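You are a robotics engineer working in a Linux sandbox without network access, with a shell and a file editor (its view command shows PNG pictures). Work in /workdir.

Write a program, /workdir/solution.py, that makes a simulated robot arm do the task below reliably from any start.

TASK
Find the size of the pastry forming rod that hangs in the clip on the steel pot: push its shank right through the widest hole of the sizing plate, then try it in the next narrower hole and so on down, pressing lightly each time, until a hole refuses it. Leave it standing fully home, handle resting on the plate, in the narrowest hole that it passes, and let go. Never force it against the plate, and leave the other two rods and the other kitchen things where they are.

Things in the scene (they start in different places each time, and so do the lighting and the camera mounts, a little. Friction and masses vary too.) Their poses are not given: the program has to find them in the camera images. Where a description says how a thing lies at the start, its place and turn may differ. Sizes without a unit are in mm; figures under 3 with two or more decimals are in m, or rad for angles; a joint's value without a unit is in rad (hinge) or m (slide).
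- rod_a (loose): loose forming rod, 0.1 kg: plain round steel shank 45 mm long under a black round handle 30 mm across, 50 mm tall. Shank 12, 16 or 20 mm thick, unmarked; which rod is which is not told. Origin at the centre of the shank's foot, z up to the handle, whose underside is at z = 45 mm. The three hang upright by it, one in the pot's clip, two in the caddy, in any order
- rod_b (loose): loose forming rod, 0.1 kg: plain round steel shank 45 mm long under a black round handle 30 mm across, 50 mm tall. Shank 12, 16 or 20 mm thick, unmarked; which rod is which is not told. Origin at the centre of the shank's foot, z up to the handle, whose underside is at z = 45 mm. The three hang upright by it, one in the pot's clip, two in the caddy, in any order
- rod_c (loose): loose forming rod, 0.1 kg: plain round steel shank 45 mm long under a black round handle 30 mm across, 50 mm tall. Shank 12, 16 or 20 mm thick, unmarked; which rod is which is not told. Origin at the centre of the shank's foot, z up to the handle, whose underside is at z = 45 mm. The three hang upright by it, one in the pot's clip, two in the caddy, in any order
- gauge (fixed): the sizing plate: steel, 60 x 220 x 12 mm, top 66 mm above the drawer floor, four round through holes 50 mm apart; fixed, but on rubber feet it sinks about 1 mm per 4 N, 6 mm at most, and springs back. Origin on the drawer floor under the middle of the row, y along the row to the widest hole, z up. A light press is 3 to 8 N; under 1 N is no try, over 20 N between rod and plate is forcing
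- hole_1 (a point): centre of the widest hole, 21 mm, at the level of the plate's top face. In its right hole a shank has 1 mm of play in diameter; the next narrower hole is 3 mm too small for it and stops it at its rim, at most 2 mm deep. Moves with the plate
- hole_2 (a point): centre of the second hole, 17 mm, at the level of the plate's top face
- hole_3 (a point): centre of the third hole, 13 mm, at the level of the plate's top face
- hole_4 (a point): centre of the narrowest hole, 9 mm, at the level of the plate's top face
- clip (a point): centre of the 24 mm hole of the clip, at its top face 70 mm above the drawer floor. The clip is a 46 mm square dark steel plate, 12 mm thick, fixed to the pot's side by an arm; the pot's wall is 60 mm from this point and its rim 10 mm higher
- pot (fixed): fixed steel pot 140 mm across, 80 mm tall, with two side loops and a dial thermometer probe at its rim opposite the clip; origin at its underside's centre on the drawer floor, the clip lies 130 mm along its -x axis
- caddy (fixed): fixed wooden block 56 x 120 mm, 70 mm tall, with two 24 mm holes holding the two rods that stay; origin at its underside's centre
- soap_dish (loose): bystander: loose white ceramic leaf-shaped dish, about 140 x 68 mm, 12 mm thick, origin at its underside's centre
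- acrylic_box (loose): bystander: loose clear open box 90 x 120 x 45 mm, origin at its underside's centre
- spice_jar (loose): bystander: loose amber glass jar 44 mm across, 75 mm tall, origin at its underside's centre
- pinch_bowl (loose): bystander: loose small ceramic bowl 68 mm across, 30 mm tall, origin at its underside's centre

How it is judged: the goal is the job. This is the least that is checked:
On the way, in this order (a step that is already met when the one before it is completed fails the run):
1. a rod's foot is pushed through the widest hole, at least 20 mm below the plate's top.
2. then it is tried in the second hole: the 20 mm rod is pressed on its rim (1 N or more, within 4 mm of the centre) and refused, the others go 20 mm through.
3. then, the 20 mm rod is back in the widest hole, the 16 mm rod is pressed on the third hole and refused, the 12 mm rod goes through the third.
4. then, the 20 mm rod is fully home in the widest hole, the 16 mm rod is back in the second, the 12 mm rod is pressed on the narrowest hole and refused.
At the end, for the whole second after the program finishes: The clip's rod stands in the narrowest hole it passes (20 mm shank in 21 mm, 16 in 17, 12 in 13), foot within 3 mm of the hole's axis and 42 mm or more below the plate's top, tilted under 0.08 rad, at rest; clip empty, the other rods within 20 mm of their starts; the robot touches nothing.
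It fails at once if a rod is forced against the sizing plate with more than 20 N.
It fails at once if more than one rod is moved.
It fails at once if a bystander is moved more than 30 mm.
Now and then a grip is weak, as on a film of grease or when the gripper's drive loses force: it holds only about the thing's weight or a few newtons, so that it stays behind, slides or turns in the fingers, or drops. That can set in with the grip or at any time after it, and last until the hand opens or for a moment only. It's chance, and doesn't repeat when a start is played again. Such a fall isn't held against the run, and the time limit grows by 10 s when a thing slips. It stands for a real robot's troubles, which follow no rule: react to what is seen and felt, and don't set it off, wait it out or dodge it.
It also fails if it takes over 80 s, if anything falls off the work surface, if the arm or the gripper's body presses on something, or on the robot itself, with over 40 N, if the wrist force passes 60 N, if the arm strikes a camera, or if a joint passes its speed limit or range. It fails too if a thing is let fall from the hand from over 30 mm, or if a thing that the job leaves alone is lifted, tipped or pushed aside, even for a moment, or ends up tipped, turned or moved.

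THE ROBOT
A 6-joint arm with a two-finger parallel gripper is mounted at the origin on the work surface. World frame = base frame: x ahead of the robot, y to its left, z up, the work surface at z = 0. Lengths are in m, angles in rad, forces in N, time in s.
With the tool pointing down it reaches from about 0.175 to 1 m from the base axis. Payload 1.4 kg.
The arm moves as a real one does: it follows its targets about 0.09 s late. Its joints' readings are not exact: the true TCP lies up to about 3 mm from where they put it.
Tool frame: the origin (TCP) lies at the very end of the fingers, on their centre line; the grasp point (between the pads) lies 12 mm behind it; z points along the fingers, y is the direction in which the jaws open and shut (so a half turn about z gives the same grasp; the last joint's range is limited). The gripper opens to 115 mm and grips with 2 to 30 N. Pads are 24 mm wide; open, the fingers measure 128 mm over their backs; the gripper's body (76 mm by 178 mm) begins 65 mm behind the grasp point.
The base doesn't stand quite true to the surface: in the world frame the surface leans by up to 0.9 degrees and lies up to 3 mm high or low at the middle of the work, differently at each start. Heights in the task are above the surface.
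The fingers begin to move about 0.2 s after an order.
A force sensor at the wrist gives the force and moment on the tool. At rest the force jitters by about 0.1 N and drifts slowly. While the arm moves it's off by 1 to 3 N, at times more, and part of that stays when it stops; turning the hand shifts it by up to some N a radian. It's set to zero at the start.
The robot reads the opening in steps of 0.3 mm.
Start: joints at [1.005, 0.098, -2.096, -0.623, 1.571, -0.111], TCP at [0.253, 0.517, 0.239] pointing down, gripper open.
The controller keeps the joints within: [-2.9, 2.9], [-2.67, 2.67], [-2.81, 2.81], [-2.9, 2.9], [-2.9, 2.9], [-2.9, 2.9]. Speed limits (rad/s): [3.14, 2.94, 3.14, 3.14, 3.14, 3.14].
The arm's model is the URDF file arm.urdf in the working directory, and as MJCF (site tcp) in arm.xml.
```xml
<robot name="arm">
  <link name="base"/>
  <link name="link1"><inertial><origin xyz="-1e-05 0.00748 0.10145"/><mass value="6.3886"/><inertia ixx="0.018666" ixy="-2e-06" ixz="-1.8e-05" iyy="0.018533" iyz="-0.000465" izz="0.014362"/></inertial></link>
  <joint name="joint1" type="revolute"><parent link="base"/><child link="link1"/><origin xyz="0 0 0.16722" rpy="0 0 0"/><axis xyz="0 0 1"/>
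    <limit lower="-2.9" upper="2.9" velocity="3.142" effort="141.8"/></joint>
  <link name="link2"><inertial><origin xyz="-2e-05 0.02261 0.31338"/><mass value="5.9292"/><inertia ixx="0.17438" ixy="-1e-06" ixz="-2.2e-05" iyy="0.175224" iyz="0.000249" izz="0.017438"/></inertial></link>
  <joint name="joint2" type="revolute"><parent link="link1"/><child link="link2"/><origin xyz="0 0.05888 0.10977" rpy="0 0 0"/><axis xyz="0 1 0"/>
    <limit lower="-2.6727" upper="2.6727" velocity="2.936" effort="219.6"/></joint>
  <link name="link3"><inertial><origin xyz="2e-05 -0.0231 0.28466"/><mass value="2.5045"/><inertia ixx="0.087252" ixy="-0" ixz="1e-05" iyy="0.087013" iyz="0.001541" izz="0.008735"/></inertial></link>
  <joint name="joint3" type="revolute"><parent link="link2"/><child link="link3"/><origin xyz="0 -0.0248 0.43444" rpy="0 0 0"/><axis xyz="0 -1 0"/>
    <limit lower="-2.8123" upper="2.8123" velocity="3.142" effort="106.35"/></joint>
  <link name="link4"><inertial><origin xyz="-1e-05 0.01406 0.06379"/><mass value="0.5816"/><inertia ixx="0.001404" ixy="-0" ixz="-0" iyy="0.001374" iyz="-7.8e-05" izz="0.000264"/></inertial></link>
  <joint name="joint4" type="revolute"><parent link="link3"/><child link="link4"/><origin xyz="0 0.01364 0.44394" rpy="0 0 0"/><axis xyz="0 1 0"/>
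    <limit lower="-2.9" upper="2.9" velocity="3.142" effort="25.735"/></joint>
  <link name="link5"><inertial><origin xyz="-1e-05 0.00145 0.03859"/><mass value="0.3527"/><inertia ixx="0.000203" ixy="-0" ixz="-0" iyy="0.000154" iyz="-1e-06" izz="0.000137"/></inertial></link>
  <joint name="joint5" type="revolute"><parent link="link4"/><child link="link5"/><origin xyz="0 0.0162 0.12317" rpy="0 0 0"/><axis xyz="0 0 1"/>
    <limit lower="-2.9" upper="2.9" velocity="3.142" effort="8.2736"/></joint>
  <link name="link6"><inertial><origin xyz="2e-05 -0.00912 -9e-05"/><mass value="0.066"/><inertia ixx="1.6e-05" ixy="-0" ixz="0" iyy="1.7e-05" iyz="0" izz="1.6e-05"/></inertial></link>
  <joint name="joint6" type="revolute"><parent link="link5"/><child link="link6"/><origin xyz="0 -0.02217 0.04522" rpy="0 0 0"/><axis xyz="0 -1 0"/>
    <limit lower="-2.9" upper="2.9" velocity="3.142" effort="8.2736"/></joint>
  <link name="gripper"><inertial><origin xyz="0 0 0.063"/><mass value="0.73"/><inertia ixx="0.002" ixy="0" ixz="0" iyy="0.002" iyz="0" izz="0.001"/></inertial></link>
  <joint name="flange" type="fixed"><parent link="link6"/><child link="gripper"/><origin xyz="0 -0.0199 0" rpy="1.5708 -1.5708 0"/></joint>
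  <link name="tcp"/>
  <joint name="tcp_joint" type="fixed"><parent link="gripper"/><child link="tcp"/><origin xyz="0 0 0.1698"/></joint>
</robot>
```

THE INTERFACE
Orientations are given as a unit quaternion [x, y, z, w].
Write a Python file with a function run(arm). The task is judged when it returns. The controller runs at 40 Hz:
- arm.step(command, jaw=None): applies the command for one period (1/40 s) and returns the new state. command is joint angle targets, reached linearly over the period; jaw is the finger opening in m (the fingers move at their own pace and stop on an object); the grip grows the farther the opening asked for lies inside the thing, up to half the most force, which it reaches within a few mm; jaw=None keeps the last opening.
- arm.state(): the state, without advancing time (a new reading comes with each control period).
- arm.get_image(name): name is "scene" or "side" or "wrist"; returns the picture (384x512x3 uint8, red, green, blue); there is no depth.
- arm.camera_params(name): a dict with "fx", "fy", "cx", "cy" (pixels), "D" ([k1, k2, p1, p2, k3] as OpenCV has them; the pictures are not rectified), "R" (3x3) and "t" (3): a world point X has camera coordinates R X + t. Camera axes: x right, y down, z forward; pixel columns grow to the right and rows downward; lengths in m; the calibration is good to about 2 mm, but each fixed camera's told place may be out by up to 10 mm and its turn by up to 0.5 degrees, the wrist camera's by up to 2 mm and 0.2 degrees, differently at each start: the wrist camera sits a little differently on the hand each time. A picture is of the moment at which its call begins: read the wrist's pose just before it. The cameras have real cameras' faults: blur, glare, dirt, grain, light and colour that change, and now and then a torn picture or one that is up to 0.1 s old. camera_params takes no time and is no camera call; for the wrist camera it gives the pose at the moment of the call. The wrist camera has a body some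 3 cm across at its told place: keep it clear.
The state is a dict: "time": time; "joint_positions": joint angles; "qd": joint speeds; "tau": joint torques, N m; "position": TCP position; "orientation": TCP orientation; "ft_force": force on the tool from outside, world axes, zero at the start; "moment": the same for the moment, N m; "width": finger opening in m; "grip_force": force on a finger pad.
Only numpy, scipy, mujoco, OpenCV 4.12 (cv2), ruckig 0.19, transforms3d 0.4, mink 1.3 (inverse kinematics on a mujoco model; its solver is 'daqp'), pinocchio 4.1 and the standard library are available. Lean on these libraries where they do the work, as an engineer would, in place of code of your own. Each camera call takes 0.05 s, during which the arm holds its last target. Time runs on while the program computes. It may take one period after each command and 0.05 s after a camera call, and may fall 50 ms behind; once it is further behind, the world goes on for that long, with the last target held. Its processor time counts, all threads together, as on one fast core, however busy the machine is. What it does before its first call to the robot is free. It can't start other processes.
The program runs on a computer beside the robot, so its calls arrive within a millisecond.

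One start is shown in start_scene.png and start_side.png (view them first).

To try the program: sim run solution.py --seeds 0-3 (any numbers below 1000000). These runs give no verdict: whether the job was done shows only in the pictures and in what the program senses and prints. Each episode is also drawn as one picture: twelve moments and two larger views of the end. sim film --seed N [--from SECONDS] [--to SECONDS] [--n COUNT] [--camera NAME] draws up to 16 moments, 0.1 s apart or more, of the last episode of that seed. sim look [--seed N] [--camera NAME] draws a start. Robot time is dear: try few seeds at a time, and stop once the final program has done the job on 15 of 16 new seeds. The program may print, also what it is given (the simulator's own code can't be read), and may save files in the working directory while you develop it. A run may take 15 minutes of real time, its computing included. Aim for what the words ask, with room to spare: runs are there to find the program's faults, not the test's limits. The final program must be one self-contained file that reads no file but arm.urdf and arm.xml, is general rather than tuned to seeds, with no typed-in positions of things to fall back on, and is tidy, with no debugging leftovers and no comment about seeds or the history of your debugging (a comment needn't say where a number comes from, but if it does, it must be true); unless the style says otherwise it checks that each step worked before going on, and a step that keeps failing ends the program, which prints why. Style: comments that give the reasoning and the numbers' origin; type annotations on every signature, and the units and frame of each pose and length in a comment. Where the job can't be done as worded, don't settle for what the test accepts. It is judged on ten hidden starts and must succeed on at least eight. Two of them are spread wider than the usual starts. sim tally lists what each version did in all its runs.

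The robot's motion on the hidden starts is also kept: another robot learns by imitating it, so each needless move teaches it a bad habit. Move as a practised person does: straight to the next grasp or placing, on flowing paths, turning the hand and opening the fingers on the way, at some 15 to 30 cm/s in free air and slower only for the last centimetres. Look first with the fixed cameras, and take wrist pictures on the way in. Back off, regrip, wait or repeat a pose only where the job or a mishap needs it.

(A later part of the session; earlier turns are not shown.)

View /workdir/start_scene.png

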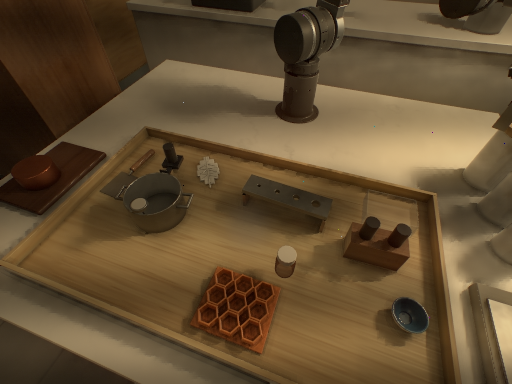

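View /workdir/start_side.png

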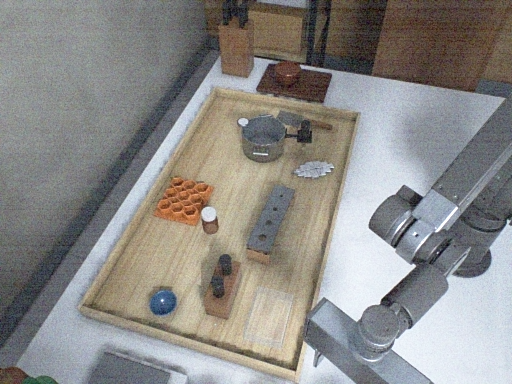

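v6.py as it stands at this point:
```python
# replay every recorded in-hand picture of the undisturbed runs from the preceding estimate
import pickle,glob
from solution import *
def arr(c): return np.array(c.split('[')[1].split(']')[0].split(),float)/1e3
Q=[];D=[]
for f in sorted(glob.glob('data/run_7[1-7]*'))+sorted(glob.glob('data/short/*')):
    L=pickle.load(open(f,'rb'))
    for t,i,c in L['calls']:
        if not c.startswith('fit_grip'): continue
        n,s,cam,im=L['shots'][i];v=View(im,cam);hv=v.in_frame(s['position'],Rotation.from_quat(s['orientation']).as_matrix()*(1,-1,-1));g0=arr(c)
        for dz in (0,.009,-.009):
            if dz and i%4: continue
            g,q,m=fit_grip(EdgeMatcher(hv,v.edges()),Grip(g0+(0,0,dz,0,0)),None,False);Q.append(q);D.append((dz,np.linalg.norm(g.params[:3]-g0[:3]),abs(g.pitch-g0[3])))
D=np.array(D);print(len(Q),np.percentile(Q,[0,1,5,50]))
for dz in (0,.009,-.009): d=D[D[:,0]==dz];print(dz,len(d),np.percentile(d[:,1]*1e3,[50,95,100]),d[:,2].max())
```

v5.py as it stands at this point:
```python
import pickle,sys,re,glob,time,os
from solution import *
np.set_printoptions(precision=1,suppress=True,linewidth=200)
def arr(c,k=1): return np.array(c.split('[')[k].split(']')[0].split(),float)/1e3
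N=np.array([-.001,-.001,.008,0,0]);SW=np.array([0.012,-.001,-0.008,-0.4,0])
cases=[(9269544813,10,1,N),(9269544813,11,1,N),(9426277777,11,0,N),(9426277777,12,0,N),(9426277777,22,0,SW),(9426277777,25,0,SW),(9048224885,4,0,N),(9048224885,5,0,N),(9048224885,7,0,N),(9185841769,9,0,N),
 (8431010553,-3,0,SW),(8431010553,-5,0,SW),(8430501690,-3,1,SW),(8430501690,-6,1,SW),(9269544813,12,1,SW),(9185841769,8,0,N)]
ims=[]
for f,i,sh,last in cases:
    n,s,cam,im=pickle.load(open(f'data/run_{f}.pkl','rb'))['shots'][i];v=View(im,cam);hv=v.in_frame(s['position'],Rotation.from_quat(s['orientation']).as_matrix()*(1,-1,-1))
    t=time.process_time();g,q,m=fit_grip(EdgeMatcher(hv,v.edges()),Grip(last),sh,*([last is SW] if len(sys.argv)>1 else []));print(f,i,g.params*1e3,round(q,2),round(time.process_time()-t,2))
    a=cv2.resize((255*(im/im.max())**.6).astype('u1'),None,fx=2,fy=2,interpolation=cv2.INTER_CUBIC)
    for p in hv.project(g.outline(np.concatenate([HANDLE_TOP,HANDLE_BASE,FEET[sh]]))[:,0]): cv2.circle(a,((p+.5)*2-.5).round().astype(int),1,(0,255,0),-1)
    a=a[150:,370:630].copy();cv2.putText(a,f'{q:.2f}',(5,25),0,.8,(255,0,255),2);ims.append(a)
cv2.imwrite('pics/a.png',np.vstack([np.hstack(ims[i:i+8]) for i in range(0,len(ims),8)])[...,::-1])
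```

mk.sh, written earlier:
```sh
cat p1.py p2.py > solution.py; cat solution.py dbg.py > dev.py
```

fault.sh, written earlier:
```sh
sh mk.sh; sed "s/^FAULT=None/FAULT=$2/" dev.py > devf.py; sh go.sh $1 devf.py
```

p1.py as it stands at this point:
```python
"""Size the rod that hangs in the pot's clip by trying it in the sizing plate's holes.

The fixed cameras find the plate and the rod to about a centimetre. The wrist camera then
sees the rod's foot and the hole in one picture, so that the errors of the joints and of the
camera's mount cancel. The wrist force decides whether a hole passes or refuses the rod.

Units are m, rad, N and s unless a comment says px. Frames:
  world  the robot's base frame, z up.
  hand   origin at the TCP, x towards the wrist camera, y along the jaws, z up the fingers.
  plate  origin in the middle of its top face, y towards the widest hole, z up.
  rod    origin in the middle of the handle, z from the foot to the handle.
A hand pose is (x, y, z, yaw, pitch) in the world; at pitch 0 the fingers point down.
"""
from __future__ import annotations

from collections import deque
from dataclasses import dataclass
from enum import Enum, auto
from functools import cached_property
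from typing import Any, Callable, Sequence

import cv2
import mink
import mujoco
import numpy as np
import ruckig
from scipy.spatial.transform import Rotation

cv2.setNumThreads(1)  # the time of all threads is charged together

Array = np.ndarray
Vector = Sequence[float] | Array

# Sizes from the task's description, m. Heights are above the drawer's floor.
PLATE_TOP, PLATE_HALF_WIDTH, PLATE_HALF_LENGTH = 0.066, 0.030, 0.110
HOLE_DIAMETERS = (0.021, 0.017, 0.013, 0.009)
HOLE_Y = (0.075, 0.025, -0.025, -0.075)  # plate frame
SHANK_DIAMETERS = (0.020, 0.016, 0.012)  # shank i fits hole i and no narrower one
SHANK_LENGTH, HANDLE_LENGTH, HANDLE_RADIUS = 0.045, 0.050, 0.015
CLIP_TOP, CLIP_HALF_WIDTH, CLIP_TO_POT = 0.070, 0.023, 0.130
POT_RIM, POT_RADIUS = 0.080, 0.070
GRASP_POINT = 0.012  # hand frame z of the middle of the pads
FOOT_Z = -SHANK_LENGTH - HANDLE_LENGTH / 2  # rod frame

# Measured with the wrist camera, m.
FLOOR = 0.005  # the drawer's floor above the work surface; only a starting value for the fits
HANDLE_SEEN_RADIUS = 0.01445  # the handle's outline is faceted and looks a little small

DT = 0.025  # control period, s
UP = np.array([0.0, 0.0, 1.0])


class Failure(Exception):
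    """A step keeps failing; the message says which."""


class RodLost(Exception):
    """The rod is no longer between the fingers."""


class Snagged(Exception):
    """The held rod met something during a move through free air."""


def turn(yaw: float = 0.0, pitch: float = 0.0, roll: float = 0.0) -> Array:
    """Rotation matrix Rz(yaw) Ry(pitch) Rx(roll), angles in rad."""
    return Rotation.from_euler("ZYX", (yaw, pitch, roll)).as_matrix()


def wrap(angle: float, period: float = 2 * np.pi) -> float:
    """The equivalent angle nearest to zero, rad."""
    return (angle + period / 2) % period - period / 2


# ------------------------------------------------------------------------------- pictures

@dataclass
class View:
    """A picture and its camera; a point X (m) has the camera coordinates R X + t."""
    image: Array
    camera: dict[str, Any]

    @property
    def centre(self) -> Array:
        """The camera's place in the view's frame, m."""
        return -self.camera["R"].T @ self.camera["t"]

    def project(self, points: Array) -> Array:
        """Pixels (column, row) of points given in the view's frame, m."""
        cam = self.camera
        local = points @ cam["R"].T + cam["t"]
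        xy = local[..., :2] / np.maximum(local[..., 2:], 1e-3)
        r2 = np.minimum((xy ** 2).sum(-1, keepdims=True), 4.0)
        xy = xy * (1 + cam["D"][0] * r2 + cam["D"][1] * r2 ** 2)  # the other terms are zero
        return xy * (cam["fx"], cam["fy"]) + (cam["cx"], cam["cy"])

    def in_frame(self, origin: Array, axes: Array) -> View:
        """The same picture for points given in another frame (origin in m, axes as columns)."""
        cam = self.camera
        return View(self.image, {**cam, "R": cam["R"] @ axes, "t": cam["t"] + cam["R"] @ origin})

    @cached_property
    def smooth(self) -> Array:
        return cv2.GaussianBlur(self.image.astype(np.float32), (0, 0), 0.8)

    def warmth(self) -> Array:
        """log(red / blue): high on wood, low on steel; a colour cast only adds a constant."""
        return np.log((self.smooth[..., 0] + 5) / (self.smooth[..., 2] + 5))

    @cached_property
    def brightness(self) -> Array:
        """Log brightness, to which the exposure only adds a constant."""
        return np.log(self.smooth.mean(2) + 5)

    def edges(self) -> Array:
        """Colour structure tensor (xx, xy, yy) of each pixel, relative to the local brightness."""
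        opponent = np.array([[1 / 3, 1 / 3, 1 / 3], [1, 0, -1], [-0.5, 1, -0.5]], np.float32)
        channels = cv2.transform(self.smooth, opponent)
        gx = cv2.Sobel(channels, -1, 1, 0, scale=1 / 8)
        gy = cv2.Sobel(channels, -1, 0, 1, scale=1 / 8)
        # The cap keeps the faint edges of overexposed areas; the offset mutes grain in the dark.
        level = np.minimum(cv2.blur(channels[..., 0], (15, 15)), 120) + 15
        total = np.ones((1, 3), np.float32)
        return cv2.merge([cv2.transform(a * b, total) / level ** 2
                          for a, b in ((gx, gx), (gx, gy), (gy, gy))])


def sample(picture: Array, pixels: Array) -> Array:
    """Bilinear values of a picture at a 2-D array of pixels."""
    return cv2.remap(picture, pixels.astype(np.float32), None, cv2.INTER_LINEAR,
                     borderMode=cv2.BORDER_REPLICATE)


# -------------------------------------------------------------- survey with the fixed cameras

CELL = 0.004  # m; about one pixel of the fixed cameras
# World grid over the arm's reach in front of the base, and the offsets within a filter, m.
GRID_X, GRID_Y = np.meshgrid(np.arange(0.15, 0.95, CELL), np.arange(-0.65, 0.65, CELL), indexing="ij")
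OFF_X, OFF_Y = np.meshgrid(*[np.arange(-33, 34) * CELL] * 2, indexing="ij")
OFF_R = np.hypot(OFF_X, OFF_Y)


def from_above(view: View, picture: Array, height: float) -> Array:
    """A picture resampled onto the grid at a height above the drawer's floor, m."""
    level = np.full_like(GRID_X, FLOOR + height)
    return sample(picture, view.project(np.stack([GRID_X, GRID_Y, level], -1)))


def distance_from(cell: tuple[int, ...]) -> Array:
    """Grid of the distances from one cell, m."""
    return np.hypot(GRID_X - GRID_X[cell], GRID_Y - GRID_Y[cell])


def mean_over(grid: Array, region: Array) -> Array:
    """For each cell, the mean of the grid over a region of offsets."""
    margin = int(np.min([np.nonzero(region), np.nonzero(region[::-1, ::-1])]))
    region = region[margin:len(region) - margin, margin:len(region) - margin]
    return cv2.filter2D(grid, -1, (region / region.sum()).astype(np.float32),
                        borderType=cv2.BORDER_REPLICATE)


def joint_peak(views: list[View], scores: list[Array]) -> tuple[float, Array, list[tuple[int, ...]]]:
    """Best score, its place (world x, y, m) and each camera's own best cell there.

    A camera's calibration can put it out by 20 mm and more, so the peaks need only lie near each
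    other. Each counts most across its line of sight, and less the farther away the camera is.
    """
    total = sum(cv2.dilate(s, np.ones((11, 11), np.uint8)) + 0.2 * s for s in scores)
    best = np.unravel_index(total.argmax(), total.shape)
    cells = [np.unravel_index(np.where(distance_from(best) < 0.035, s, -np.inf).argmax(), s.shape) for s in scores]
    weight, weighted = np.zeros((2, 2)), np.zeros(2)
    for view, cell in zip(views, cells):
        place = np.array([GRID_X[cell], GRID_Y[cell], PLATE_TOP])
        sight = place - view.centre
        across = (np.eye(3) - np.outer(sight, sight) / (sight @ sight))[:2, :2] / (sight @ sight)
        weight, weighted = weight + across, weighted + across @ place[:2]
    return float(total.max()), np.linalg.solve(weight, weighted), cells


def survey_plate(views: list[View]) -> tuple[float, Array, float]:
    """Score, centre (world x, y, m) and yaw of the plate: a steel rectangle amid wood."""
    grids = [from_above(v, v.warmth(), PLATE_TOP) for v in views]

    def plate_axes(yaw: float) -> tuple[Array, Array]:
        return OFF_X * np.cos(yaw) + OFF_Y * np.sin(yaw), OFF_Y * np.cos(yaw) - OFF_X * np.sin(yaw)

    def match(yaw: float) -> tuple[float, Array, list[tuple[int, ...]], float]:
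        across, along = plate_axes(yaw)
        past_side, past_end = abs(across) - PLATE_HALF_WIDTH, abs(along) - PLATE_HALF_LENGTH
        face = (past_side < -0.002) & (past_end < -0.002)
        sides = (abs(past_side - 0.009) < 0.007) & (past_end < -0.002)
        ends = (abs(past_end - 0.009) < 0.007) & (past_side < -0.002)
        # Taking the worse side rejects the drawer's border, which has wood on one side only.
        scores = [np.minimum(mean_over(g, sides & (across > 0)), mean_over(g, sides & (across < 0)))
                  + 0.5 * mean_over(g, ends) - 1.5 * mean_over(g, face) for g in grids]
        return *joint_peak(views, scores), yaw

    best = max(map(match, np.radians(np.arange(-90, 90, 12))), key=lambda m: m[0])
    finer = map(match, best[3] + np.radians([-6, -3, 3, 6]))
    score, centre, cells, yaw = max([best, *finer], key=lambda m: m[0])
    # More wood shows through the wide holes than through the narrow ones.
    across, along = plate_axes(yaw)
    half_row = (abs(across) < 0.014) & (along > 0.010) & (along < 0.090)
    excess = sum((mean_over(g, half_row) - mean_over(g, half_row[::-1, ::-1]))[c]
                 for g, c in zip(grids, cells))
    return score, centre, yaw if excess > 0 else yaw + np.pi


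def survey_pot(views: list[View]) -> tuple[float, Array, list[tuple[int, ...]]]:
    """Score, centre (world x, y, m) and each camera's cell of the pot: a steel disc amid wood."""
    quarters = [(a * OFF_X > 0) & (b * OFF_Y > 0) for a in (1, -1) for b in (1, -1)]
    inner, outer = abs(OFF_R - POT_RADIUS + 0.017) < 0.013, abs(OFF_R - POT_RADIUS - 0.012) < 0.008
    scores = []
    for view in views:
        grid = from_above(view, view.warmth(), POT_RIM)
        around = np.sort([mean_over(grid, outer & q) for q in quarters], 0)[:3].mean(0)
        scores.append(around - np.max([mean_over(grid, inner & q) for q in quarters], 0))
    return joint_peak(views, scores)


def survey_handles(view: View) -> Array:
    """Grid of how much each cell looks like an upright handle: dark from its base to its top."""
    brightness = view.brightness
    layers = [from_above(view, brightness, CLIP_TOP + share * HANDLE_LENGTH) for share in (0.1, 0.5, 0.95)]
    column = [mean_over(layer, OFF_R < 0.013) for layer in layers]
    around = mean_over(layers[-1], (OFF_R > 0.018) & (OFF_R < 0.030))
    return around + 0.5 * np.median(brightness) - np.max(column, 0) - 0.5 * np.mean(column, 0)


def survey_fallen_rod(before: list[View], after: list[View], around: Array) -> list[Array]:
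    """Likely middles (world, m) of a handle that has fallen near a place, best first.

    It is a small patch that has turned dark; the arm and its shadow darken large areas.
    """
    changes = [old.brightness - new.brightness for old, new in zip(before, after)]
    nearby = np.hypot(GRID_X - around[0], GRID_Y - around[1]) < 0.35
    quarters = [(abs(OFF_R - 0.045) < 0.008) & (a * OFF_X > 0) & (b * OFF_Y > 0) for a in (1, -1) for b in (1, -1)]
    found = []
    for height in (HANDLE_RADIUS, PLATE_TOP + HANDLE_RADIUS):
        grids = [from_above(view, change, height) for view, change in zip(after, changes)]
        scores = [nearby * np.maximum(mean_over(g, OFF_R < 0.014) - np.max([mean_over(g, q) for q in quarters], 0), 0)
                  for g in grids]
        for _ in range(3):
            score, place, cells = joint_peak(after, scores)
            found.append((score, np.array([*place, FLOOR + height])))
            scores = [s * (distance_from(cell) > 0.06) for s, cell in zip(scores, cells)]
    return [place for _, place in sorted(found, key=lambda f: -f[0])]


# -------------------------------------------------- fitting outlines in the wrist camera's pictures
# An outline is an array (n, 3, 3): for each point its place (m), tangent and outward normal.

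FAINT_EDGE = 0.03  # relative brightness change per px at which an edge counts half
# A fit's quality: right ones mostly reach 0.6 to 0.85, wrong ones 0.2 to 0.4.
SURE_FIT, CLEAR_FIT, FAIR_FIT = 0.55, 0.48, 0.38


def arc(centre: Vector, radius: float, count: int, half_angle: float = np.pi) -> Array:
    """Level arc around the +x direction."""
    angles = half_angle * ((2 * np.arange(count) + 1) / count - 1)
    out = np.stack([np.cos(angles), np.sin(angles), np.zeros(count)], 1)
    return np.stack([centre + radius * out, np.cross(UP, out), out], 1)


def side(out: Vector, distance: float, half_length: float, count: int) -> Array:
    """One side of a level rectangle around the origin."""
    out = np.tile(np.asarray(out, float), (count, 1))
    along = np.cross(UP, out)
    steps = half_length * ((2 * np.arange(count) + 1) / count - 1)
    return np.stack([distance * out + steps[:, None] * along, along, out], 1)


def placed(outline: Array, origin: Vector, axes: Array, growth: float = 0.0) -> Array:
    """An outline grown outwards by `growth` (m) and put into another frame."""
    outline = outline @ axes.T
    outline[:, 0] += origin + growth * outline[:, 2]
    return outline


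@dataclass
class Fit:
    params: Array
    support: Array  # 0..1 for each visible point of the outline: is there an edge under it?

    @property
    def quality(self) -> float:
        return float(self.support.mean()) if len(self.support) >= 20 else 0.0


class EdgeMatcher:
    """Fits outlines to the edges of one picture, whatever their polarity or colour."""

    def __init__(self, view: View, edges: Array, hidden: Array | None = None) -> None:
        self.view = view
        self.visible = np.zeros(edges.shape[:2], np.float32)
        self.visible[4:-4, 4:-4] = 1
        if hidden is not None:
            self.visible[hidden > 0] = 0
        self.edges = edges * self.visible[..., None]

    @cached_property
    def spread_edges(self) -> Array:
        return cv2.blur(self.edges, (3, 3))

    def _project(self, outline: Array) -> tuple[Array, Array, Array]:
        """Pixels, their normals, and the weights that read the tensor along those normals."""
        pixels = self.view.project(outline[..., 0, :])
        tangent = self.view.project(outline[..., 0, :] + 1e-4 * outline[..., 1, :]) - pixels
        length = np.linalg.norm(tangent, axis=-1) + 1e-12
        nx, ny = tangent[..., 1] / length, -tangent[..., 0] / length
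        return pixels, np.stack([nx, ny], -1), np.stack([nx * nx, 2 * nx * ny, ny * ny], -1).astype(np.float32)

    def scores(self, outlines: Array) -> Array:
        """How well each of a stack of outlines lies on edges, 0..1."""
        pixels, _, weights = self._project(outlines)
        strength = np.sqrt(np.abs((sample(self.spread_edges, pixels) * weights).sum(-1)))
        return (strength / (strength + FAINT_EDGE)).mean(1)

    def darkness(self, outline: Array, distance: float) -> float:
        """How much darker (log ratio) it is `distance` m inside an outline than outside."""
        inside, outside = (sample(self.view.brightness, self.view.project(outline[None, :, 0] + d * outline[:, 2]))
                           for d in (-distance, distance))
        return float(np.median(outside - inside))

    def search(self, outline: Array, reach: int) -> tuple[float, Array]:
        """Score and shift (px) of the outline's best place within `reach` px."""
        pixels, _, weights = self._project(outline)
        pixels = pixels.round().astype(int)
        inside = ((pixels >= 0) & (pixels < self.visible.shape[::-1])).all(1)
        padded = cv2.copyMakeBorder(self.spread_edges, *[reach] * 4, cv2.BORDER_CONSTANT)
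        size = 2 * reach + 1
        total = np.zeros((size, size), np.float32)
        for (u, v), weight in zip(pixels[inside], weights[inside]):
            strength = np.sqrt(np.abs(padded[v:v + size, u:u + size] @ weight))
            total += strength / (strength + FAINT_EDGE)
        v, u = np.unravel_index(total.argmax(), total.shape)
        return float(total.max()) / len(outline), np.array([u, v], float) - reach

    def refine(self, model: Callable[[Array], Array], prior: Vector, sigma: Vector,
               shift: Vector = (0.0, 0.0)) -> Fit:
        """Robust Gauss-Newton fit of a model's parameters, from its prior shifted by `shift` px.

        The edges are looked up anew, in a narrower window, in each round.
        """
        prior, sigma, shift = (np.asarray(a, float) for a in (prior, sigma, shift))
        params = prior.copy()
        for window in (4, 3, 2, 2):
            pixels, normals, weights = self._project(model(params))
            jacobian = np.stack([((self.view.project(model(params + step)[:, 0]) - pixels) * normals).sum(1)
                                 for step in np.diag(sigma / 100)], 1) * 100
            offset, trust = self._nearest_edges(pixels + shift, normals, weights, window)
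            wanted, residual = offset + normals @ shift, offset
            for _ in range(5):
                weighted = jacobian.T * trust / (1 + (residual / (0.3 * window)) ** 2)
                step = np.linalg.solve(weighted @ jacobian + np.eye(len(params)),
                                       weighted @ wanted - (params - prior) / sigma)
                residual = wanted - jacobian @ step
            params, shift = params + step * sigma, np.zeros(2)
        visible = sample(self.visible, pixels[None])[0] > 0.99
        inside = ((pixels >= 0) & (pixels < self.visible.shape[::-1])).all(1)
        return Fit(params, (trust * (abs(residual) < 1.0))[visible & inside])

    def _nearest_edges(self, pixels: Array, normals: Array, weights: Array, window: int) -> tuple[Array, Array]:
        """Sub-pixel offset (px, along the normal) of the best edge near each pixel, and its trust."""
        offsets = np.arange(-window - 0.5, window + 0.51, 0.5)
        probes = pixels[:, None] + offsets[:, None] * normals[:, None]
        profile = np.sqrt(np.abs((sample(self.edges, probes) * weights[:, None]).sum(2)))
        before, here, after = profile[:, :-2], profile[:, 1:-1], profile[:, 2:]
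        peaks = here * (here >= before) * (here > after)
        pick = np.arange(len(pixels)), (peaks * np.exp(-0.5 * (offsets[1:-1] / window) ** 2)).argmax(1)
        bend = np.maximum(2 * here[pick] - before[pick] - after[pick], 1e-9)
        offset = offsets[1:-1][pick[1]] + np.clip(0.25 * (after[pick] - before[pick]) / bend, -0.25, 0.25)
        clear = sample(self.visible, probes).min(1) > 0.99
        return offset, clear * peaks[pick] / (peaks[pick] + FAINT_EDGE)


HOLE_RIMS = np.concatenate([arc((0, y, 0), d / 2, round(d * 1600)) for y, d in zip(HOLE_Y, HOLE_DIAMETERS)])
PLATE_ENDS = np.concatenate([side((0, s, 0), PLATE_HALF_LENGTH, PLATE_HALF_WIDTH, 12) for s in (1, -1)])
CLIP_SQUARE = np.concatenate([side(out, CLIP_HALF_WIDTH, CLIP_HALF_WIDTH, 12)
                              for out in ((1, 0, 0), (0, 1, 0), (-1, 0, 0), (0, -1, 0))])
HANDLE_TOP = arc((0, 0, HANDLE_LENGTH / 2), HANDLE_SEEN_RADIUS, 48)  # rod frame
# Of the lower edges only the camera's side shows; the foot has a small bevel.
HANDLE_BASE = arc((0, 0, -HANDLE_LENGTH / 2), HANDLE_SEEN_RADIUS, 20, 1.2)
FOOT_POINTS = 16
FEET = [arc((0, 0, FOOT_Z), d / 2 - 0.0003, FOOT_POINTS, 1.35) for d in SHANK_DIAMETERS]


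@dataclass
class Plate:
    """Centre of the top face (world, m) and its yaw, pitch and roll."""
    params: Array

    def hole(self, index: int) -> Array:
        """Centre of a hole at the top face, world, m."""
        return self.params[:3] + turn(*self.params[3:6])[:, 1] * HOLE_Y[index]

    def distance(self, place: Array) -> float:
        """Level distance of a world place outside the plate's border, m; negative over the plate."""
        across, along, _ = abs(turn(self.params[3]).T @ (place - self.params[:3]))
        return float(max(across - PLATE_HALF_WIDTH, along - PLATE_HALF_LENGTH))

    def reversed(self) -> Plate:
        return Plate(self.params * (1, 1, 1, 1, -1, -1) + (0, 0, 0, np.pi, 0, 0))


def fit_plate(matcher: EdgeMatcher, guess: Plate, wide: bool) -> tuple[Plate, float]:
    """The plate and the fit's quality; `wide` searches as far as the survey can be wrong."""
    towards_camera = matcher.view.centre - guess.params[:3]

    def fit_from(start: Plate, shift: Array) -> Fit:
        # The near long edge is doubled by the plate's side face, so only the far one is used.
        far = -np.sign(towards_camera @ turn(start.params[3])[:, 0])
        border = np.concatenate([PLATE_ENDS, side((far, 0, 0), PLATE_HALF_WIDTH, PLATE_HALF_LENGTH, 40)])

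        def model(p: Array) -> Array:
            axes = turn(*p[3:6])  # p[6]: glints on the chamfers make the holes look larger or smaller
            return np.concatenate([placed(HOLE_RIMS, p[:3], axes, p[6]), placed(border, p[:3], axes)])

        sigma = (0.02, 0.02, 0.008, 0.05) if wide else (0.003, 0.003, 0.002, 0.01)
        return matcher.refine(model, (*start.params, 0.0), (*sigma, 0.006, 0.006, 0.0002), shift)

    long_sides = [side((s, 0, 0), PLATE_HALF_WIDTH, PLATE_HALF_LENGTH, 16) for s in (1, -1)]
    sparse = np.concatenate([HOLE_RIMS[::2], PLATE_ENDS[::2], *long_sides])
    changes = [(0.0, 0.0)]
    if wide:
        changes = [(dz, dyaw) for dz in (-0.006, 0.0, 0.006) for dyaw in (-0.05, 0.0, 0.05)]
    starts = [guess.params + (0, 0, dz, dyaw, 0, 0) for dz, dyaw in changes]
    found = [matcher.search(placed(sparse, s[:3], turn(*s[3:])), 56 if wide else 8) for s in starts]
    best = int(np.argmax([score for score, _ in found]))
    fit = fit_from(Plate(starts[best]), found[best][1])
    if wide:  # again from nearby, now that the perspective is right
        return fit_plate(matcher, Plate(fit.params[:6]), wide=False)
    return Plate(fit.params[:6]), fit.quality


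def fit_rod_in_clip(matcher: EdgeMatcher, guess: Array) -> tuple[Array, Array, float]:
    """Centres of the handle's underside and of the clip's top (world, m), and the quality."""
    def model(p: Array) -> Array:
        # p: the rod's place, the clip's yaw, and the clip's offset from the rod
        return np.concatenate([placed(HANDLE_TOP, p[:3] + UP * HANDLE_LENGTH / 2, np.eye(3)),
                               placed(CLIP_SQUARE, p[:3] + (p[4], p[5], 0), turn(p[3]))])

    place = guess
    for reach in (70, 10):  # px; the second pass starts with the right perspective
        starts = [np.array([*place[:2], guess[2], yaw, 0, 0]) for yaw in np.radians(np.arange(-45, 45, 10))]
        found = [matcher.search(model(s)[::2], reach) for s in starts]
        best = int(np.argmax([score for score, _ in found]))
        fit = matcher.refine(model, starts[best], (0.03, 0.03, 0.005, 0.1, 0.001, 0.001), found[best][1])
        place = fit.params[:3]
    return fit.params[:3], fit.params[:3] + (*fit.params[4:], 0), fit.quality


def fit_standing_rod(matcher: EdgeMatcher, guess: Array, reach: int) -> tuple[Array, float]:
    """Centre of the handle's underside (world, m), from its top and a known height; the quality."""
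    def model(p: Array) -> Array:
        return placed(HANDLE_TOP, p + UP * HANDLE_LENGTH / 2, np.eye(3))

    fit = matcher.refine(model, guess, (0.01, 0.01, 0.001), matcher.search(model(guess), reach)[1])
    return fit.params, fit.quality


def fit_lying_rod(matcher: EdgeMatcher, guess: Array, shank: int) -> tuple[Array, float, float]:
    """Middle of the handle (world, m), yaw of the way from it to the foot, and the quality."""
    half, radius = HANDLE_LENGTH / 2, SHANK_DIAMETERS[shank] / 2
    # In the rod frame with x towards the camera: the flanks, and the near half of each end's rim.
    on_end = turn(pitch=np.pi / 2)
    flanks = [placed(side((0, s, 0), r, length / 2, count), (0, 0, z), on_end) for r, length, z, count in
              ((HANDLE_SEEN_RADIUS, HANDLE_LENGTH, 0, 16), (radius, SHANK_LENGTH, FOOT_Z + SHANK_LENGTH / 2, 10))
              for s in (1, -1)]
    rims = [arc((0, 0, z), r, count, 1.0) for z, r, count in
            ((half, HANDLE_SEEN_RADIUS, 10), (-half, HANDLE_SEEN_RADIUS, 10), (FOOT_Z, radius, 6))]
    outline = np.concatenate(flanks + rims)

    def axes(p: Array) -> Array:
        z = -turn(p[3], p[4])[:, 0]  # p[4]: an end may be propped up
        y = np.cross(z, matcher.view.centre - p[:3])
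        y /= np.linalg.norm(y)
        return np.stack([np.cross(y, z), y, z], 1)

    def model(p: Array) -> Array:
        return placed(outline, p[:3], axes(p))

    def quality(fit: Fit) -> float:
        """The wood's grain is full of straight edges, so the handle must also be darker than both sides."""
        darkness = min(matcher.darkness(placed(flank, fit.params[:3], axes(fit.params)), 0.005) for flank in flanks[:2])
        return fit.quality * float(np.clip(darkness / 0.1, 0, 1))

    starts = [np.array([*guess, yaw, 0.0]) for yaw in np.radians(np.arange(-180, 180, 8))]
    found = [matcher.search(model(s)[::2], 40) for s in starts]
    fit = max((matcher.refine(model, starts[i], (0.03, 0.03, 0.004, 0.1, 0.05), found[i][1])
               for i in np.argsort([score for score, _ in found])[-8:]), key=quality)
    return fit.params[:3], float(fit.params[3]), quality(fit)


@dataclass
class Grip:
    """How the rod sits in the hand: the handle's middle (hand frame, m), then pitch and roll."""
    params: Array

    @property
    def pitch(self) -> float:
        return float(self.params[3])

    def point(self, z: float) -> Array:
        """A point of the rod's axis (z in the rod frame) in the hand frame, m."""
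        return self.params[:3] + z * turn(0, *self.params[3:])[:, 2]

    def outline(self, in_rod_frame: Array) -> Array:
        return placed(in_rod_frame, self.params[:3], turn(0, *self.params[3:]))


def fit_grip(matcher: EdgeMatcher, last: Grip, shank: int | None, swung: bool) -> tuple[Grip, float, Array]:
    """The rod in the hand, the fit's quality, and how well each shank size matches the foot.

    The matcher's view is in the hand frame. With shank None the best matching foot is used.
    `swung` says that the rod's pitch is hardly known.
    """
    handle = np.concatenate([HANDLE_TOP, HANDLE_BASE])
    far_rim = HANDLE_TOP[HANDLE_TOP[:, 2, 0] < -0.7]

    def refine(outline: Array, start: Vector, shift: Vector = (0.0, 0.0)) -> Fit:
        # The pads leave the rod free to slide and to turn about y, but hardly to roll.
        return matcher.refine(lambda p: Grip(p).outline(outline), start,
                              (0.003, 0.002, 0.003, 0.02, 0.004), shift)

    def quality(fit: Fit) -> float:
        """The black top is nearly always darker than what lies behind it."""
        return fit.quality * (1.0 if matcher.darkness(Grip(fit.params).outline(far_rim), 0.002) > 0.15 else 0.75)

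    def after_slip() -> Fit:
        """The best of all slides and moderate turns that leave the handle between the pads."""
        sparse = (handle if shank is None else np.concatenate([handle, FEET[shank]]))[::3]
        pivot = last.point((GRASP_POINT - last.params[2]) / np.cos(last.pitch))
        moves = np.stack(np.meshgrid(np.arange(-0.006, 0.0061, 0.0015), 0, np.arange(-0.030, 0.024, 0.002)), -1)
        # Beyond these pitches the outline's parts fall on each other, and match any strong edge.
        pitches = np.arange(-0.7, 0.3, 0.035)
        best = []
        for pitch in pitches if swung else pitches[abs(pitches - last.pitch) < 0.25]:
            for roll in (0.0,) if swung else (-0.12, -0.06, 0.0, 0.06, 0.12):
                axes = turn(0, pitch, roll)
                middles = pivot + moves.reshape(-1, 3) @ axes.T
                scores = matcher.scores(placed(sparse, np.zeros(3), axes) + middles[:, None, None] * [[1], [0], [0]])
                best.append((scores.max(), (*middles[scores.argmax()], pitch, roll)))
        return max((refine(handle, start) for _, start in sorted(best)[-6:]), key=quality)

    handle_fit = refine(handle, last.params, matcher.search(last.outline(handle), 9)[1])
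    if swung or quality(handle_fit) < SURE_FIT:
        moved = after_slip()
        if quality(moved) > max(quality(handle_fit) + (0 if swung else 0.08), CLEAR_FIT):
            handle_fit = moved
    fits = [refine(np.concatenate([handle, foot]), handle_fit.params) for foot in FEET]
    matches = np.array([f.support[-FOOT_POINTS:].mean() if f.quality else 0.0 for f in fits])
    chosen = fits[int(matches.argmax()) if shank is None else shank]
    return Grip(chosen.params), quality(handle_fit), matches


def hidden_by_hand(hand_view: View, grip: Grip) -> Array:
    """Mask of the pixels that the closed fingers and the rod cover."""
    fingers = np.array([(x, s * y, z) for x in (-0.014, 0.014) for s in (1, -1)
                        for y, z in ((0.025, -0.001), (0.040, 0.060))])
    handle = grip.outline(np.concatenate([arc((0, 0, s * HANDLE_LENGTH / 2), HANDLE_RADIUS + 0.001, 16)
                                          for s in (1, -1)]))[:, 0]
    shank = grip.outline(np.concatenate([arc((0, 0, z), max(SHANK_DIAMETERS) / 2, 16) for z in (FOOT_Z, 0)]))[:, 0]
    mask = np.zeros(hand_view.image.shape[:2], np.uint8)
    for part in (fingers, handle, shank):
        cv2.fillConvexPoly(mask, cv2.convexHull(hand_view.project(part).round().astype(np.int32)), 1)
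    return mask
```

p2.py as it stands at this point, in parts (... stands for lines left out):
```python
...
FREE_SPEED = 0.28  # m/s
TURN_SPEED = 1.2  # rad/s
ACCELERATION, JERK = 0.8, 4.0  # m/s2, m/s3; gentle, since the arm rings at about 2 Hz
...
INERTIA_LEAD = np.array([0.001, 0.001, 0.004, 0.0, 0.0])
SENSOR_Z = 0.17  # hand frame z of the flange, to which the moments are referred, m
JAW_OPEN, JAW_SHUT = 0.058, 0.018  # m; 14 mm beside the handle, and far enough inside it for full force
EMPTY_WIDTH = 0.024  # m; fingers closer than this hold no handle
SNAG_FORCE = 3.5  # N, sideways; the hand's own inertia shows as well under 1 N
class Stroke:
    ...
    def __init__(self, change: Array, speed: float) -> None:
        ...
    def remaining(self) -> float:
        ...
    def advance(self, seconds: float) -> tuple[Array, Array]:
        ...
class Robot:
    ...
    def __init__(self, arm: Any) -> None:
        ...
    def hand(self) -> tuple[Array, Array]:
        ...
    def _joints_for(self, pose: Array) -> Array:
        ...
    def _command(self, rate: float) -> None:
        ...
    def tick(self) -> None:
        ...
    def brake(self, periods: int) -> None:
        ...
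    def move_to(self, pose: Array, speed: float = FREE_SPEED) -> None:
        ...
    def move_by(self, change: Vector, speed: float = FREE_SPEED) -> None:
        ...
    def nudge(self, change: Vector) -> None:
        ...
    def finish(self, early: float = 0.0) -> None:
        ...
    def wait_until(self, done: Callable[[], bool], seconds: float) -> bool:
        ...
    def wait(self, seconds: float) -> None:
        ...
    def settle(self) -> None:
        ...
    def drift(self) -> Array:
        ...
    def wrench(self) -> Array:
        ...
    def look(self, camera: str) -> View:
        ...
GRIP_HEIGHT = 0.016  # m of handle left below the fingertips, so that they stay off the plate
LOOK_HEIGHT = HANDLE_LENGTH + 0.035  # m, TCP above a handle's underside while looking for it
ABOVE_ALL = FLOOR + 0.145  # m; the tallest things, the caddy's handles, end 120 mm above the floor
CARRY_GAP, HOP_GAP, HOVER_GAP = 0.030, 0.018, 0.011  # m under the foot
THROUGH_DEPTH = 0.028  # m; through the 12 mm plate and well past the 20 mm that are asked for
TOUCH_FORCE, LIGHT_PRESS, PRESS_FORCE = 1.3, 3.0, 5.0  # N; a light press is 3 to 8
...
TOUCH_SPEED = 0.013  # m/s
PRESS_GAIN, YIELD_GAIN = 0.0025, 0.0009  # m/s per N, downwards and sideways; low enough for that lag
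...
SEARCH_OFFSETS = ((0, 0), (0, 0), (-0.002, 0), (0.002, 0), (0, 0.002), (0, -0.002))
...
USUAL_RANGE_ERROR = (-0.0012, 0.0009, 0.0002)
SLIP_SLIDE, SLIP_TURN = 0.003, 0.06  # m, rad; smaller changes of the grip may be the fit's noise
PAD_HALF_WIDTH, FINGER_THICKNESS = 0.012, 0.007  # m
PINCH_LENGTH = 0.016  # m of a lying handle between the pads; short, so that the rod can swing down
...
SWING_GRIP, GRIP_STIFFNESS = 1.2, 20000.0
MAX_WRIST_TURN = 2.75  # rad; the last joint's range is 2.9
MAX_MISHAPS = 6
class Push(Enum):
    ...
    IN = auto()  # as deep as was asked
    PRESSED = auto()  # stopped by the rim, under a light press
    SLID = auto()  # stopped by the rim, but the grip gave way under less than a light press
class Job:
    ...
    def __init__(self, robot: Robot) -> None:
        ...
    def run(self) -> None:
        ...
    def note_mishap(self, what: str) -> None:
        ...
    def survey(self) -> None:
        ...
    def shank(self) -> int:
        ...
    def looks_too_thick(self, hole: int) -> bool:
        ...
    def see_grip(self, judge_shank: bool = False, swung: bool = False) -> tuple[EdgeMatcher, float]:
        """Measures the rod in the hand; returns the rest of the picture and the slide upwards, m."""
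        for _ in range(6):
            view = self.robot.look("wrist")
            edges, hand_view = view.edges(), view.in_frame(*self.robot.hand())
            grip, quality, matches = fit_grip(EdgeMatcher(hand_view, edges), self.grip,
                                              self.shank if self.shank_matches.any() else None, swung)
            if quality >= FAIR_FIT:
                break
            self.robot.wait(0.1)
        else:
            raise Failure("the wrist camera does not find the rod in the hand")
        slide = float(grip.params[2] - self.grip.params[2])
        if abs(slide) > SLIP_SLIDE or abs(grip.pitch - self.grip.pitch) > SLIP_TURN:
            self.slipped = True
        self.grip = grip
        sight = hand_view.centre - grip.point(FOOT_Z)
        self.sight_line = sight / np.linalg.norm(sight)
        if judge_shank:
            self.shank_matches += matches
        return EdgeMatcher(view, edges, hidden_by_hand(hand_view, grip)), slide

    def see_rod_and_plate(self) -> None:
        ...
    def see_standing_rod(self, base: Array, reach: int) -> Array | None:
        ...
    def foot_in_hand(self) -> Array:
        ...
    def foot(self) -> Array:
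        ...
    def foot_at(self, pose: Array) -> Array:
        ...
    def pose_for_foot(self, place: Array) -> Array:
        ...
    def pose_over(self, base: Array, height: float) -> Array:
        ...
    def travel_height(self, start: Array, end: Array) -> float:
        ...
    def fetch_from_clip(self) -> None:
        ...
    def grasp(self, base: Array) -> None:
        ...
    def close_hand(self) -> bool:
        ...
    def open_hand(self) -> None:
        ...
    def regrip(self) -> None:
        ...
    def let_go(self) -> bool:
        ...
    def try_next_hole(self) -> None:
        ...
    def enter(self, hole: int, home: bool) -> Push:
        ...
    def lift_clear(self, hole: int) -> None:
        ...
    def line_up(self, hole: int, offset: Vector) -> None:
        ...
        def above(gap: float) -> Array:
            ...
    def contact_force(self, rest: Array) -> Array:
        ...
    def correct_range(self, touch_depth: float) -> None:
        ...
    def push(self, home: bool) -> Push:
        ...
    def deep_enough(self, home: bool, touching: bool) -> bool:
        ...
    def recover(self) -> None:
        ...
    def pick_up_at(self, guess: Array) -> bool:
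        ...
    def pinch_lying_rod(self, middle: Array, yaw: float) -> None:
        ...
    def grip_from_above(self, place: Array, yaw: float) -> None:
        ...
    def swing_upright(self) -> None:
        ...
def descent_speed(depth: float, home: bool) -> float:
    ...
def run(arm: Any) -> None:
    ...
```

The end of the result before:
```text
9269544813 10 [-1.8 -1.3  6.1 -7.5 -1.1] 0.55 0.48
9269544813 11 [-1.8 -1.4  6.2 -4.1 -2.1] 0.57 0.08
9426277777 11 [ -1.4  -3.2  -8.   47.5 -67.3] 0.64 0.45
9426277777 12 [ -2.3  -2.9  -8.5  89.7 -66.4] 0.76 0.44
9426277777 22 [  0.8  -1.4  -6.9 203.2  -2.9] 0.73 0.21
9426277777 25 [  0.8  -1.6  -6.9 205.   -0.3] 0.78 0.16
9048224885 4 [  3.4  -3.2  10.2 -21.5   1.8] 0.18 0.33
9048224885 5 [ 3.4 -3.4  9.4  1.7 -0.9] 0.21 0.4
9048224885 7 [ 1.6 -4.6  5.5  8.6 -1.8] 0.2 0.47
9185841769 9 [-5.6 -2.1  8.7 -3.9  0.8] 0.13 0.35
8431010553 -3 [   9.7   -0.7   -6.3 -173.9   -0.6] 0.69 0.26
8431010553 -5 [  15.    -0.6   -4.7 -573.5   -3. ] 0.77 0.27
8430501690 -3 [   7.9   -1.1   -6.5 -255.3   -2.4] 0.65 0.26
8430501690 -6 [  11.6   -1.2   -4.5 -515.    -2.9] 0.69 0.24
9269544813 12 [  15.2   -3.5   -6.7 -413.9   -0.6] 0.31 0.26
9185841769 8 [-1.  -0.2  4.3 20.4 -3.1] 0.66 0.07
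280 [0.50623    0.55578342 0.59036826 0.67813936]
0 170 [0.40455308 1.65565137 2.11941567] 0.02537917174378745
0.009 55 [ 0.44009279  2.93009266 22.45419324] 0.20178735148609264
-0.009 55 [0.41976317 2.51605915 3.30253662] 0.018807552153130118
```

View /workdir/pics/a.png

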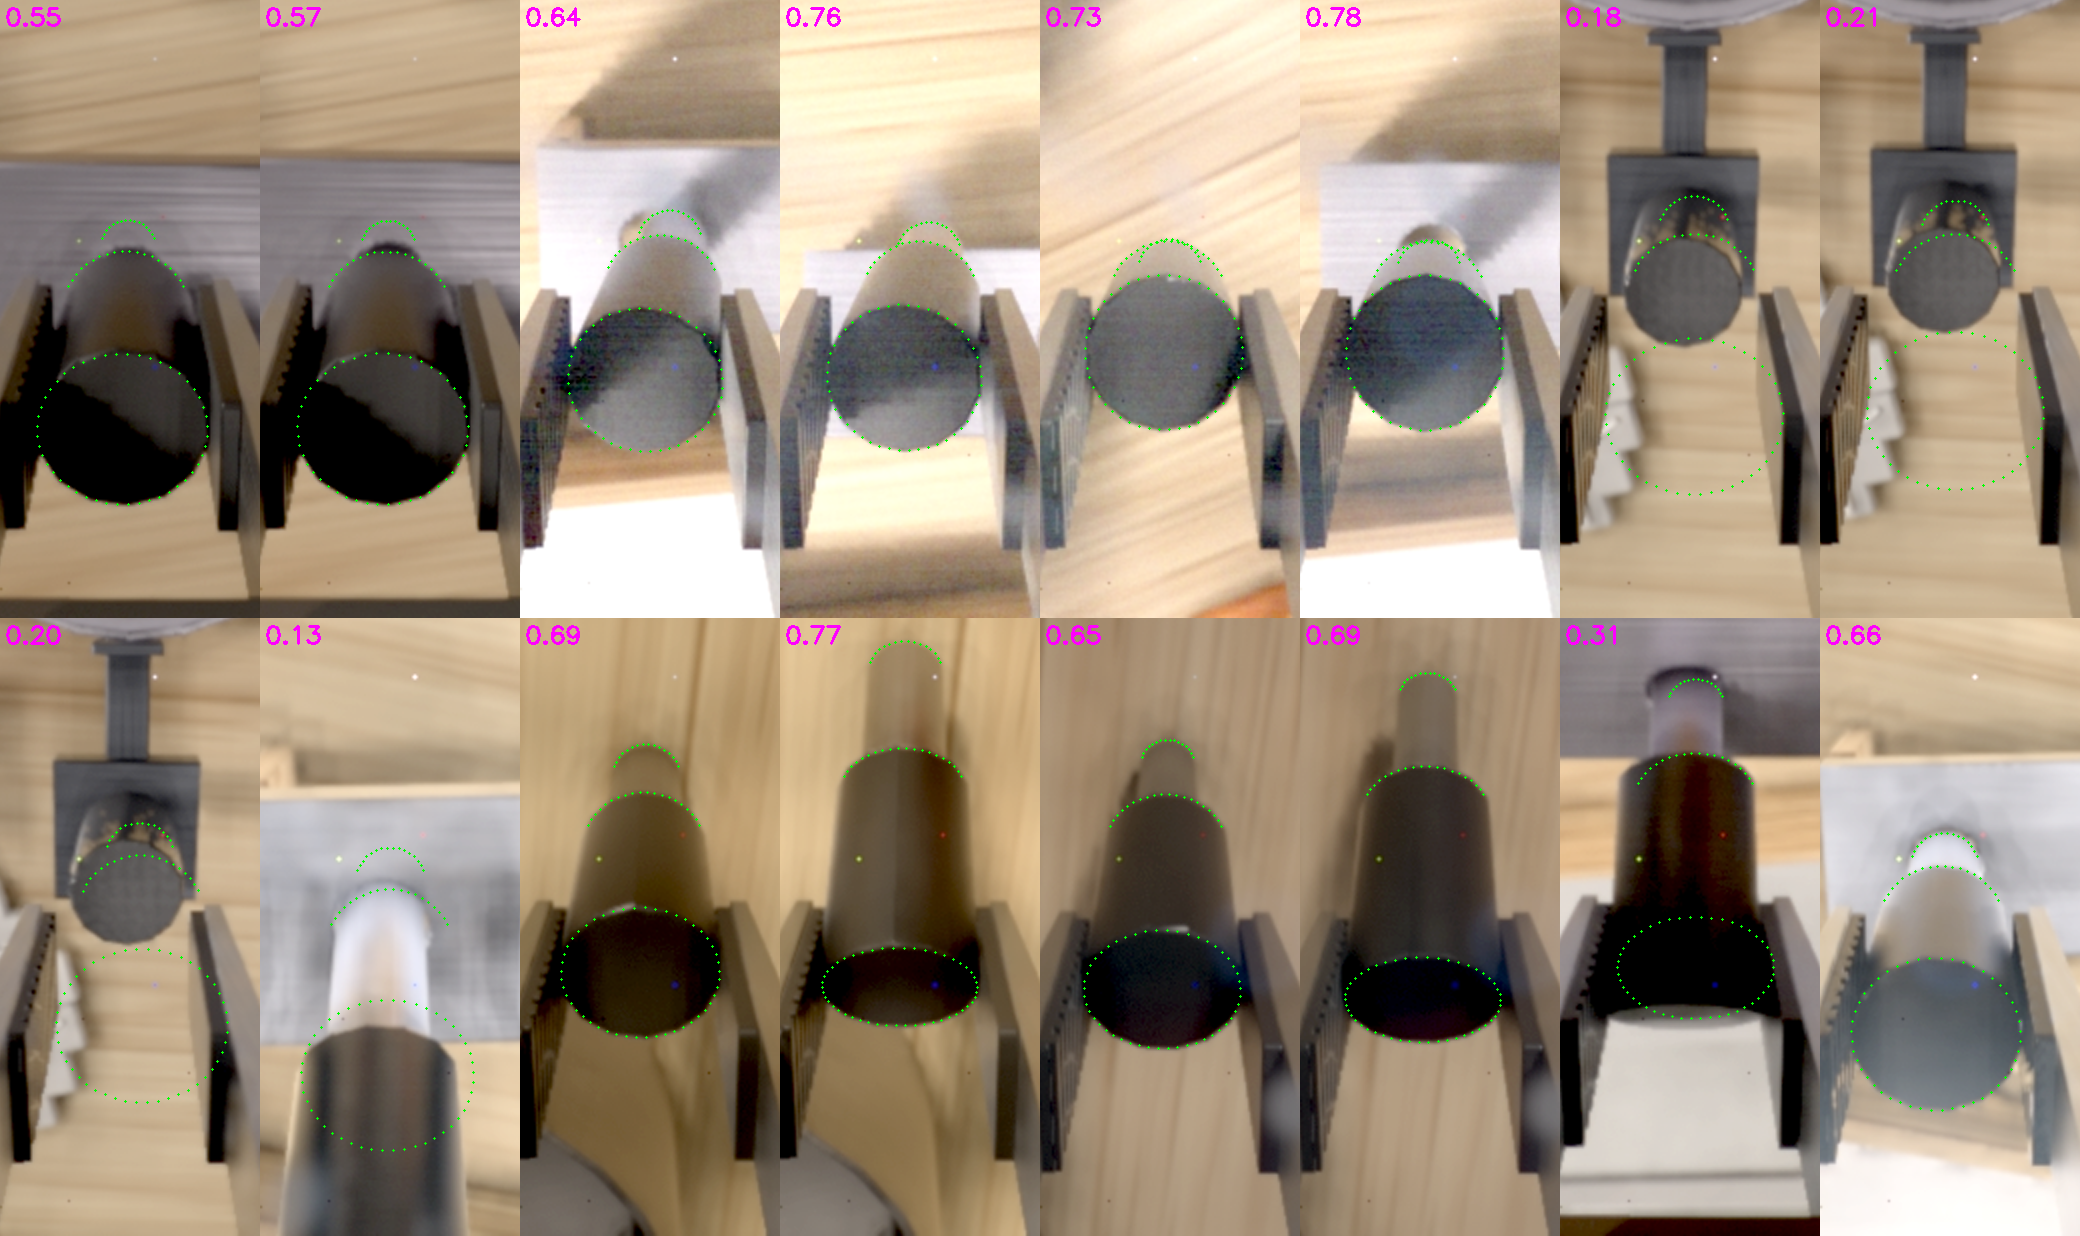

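```bash
cd /workdir; python3 - <<'E'
s=open('p1.py').read()
s=s.replace('''                best.append((scores.max(), (*middles[scores.argmax()], pitch, roll)))
        return max((refine(handle, start) for _, start in sorted(best)[-6:]), key=quality)
''','''                start = (*middles[scores.argmax()], pitch, roll)
                best.append((scores.max() - oddness(start), start))
        return max((refine(handle, start) for _, start in sorted(best)[-8:]),
                   key=lambda fit: quality(fit) - oddness(fit.params))
''').replace('''    def after_slip()''','''    def oddness(params: Vector) -> float:
        """A hanging rod slides more readily than it turns."""
        return 0.0 if swung else 0.3 * (abs(params[3] - last.pitch) + abs(params[4]))

    def after_slip()''')
open('p1.py','w').write(s)
s=open('p2.py').read()
s=s.replace('''        else:
            raise Failure("the wrist camera does not find the rod in the hand")
''','''        else:
            if self.robot.state["grip_force"] > 0.2:
                raise Failure("the wrist camera does not find the rod in the hand")
            self.robot.holding, self.robot.free_moment = False, None
            raise RodLost  # and the fingers are too weak to close on the gap
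''')
open('p2.py','w').write(s)
E
sh mk.sh; python3 v6.py;  python3 v5.py 1 | head -4; echo C;  sh fault.sh 8 "('lift_clear',2,0,0.02996,99)"; echo D; sh fault.sh 5 "('line_up',3,0.1,0.02996,99)"; echo E; sh fault.sh 6 "('lift_clear',3,-0.3,0.02997,99)"; echo B; sh fault.sh 7 "('push',2,0,0.02994,99)"
```

```text
280 [0.55068529 0.56519843 0.59798156 0.67813936]
0 170 [0.40455308 1.65565137 2.11941567] 0.02537917174378745
0.009 55 [0.4287075  2.56818672 3.28176947] 0.03245398532008701
-0.009 55 [0.41976317 2.59626851 3.28628997] 0.01762094042213441
9269544813 10 [-1.8 -1.3  6.1 -7.5 -1.1] 0.55 0.31
9269544813 11 [-1.8 -1.4  6.2 -4.1 -2.1] 0.57 0.04
9426277777 11 [ -1.4  -3.2  -8.   47.5 -67.3] 0.64 0.3
9426277777 12 [ -2.3  -2.9  -8.5  89.6 -66.4] 0.76 0.26
C
seed 8: ran (24.66 s, 0.33 s of it while the program computed)
   {'wrist_N': 6.62, 'joint_speed': 0.22}
    10.8 push home=False IN depth=27.0 Fz=0.7 Fxy=0.4 yield=[-0.  0.] dur=1.6 re=0.0 slip=False
    14.0 push home=True IN depth=44.9 Fz=0.2 Fxy=0.1 yield=[0. 0.] dur=1.9 re=0.0 slip=True
    14.0 s: the rod moved in the fingers; taking a fresh hold
    18.3 push home=False PRESSED depth=2.0 Fz=6.2 Fxy=0.9 yield=[-0.1  0. ] dur=1.0 re=0.0 slip=False
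    22.1 push home=True IN depth=45.7 Fz=2.6 Fxy=1.0 yield=[-0.1  0. ] dur=2.3 re=0.0 slip=False
    The shank is 20 mm; the rod stands in the 21 mm hole.
    data/run_9731514295.pkl {'rod_in_clip': (1, 0.65), 'standing_rod': (3, 0.85), 'grip': (13, 0.22), 'plate': (6, 0.34)}
1 run
D
seed 5: ran (26.03 s, 0.33 s of it while the program computed)
   {'wrist_N': 5.71, 'joint_speed': 0.21}
    10.2 push home=False IN depth=27.7 Fz=0.8 Fxy=0.1 yield=[0. 0.] dur=1.6 re=0.0 slip=False
    13.6 push home=False IN depth=29.2 Fz=0.7 Fxy=0.4 yield=[-0.  0.] dur=1.6 re=0.0 slip=False
    16.8 push home=False PRESSED depth=0.7 Fz=3.6 Fxy=0.4 yield=[-0.5  0.1] dur=1.5 re=1.7 slip=True
    18.8 push home=True SLID depth=1.7 Fz=1.2 Fxy=0.1 yield=[0. 0.] dur=1.0 re=1.7 slip=True
    18.8 s: the rod moved in the fingers; taking a fresh hold
    23.4 push home=True IN depth=45.3 Fz=2.0 Fxy=0.4 yield=[0. 0.] dur=2.2 re=1.7 slip=False
    The shank is 16 mm; the rod stands in the 17 mm hole.
    data/run_9790329957.pkl {'rod_in_clip': (1, 0.67), 'standing_rod': (3, 0.74), 'grip': (16, 0.55), 'plate': (7, 0.31)}
1 run
E
seed 6: ran (20.5 s, 0.72 s of it while the program computed)
   {'wrist_N': 13.36, 'joint_speed': 0.21}
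    10.2 push home=False IN depth=26.6 Fz=0.8 Fxy=1.0 yield=[-0.1 -0. ] dur=1.6 re=0.0 slip=False
    12.9 push home=False PRESSED depth=1.6 Fz=6.1 Fxy=1.3 yield=[-0.2  0. ] dur=1.0 re=0.0 slip=False
    17.9 push home=True IN depth=41.9 Fz=1.5 Fxy=3.6 yield=[-0.1 -1.9] dur=2.2 re=0.0 slip=True
    The shank is 20 mm; the rod stands in the 21 mm hole.
    data/run_9847360785.pkl {'rod_in_clip': (1, 0.6), 'standing_rod': (2, 0.8), 'grip': (12, 0.46), 'plate': (8, 0.36)}
1 run
B
seed 7: ran (19.39 s, 0.34 s of it while the program computed)
   {'wrist_N': 2.56, 'joint_speed': 0.23}
    10.0 push home=False IN depth=26.1 Fz=1.0 Fxy=0.4 yield=[-0.  0.] dur=1.6 re=0.0 slip=False
    13.1 push home=False PRESSED depth=2.0 Fz=4.0 Fxy=0.3 yield=[-0.  0.] dur=1.4 re=0.0 slip=True
    16.8 push home=True IN depth=45.4 Fz=2.1 Fxy=0.7 yield=[-0.  0.] dur=2.3 re=0.0 slip=True
    The shank is 20 mm; the rod stands in the 21 mm hole.
    data/run_9913229505.pkl {'rod_in_clip': (1, 0.73), 'standing_rod': (2, 0.81), 'grip': (11, 0.63), 'plate': (6, 0.33)}
1 run
```

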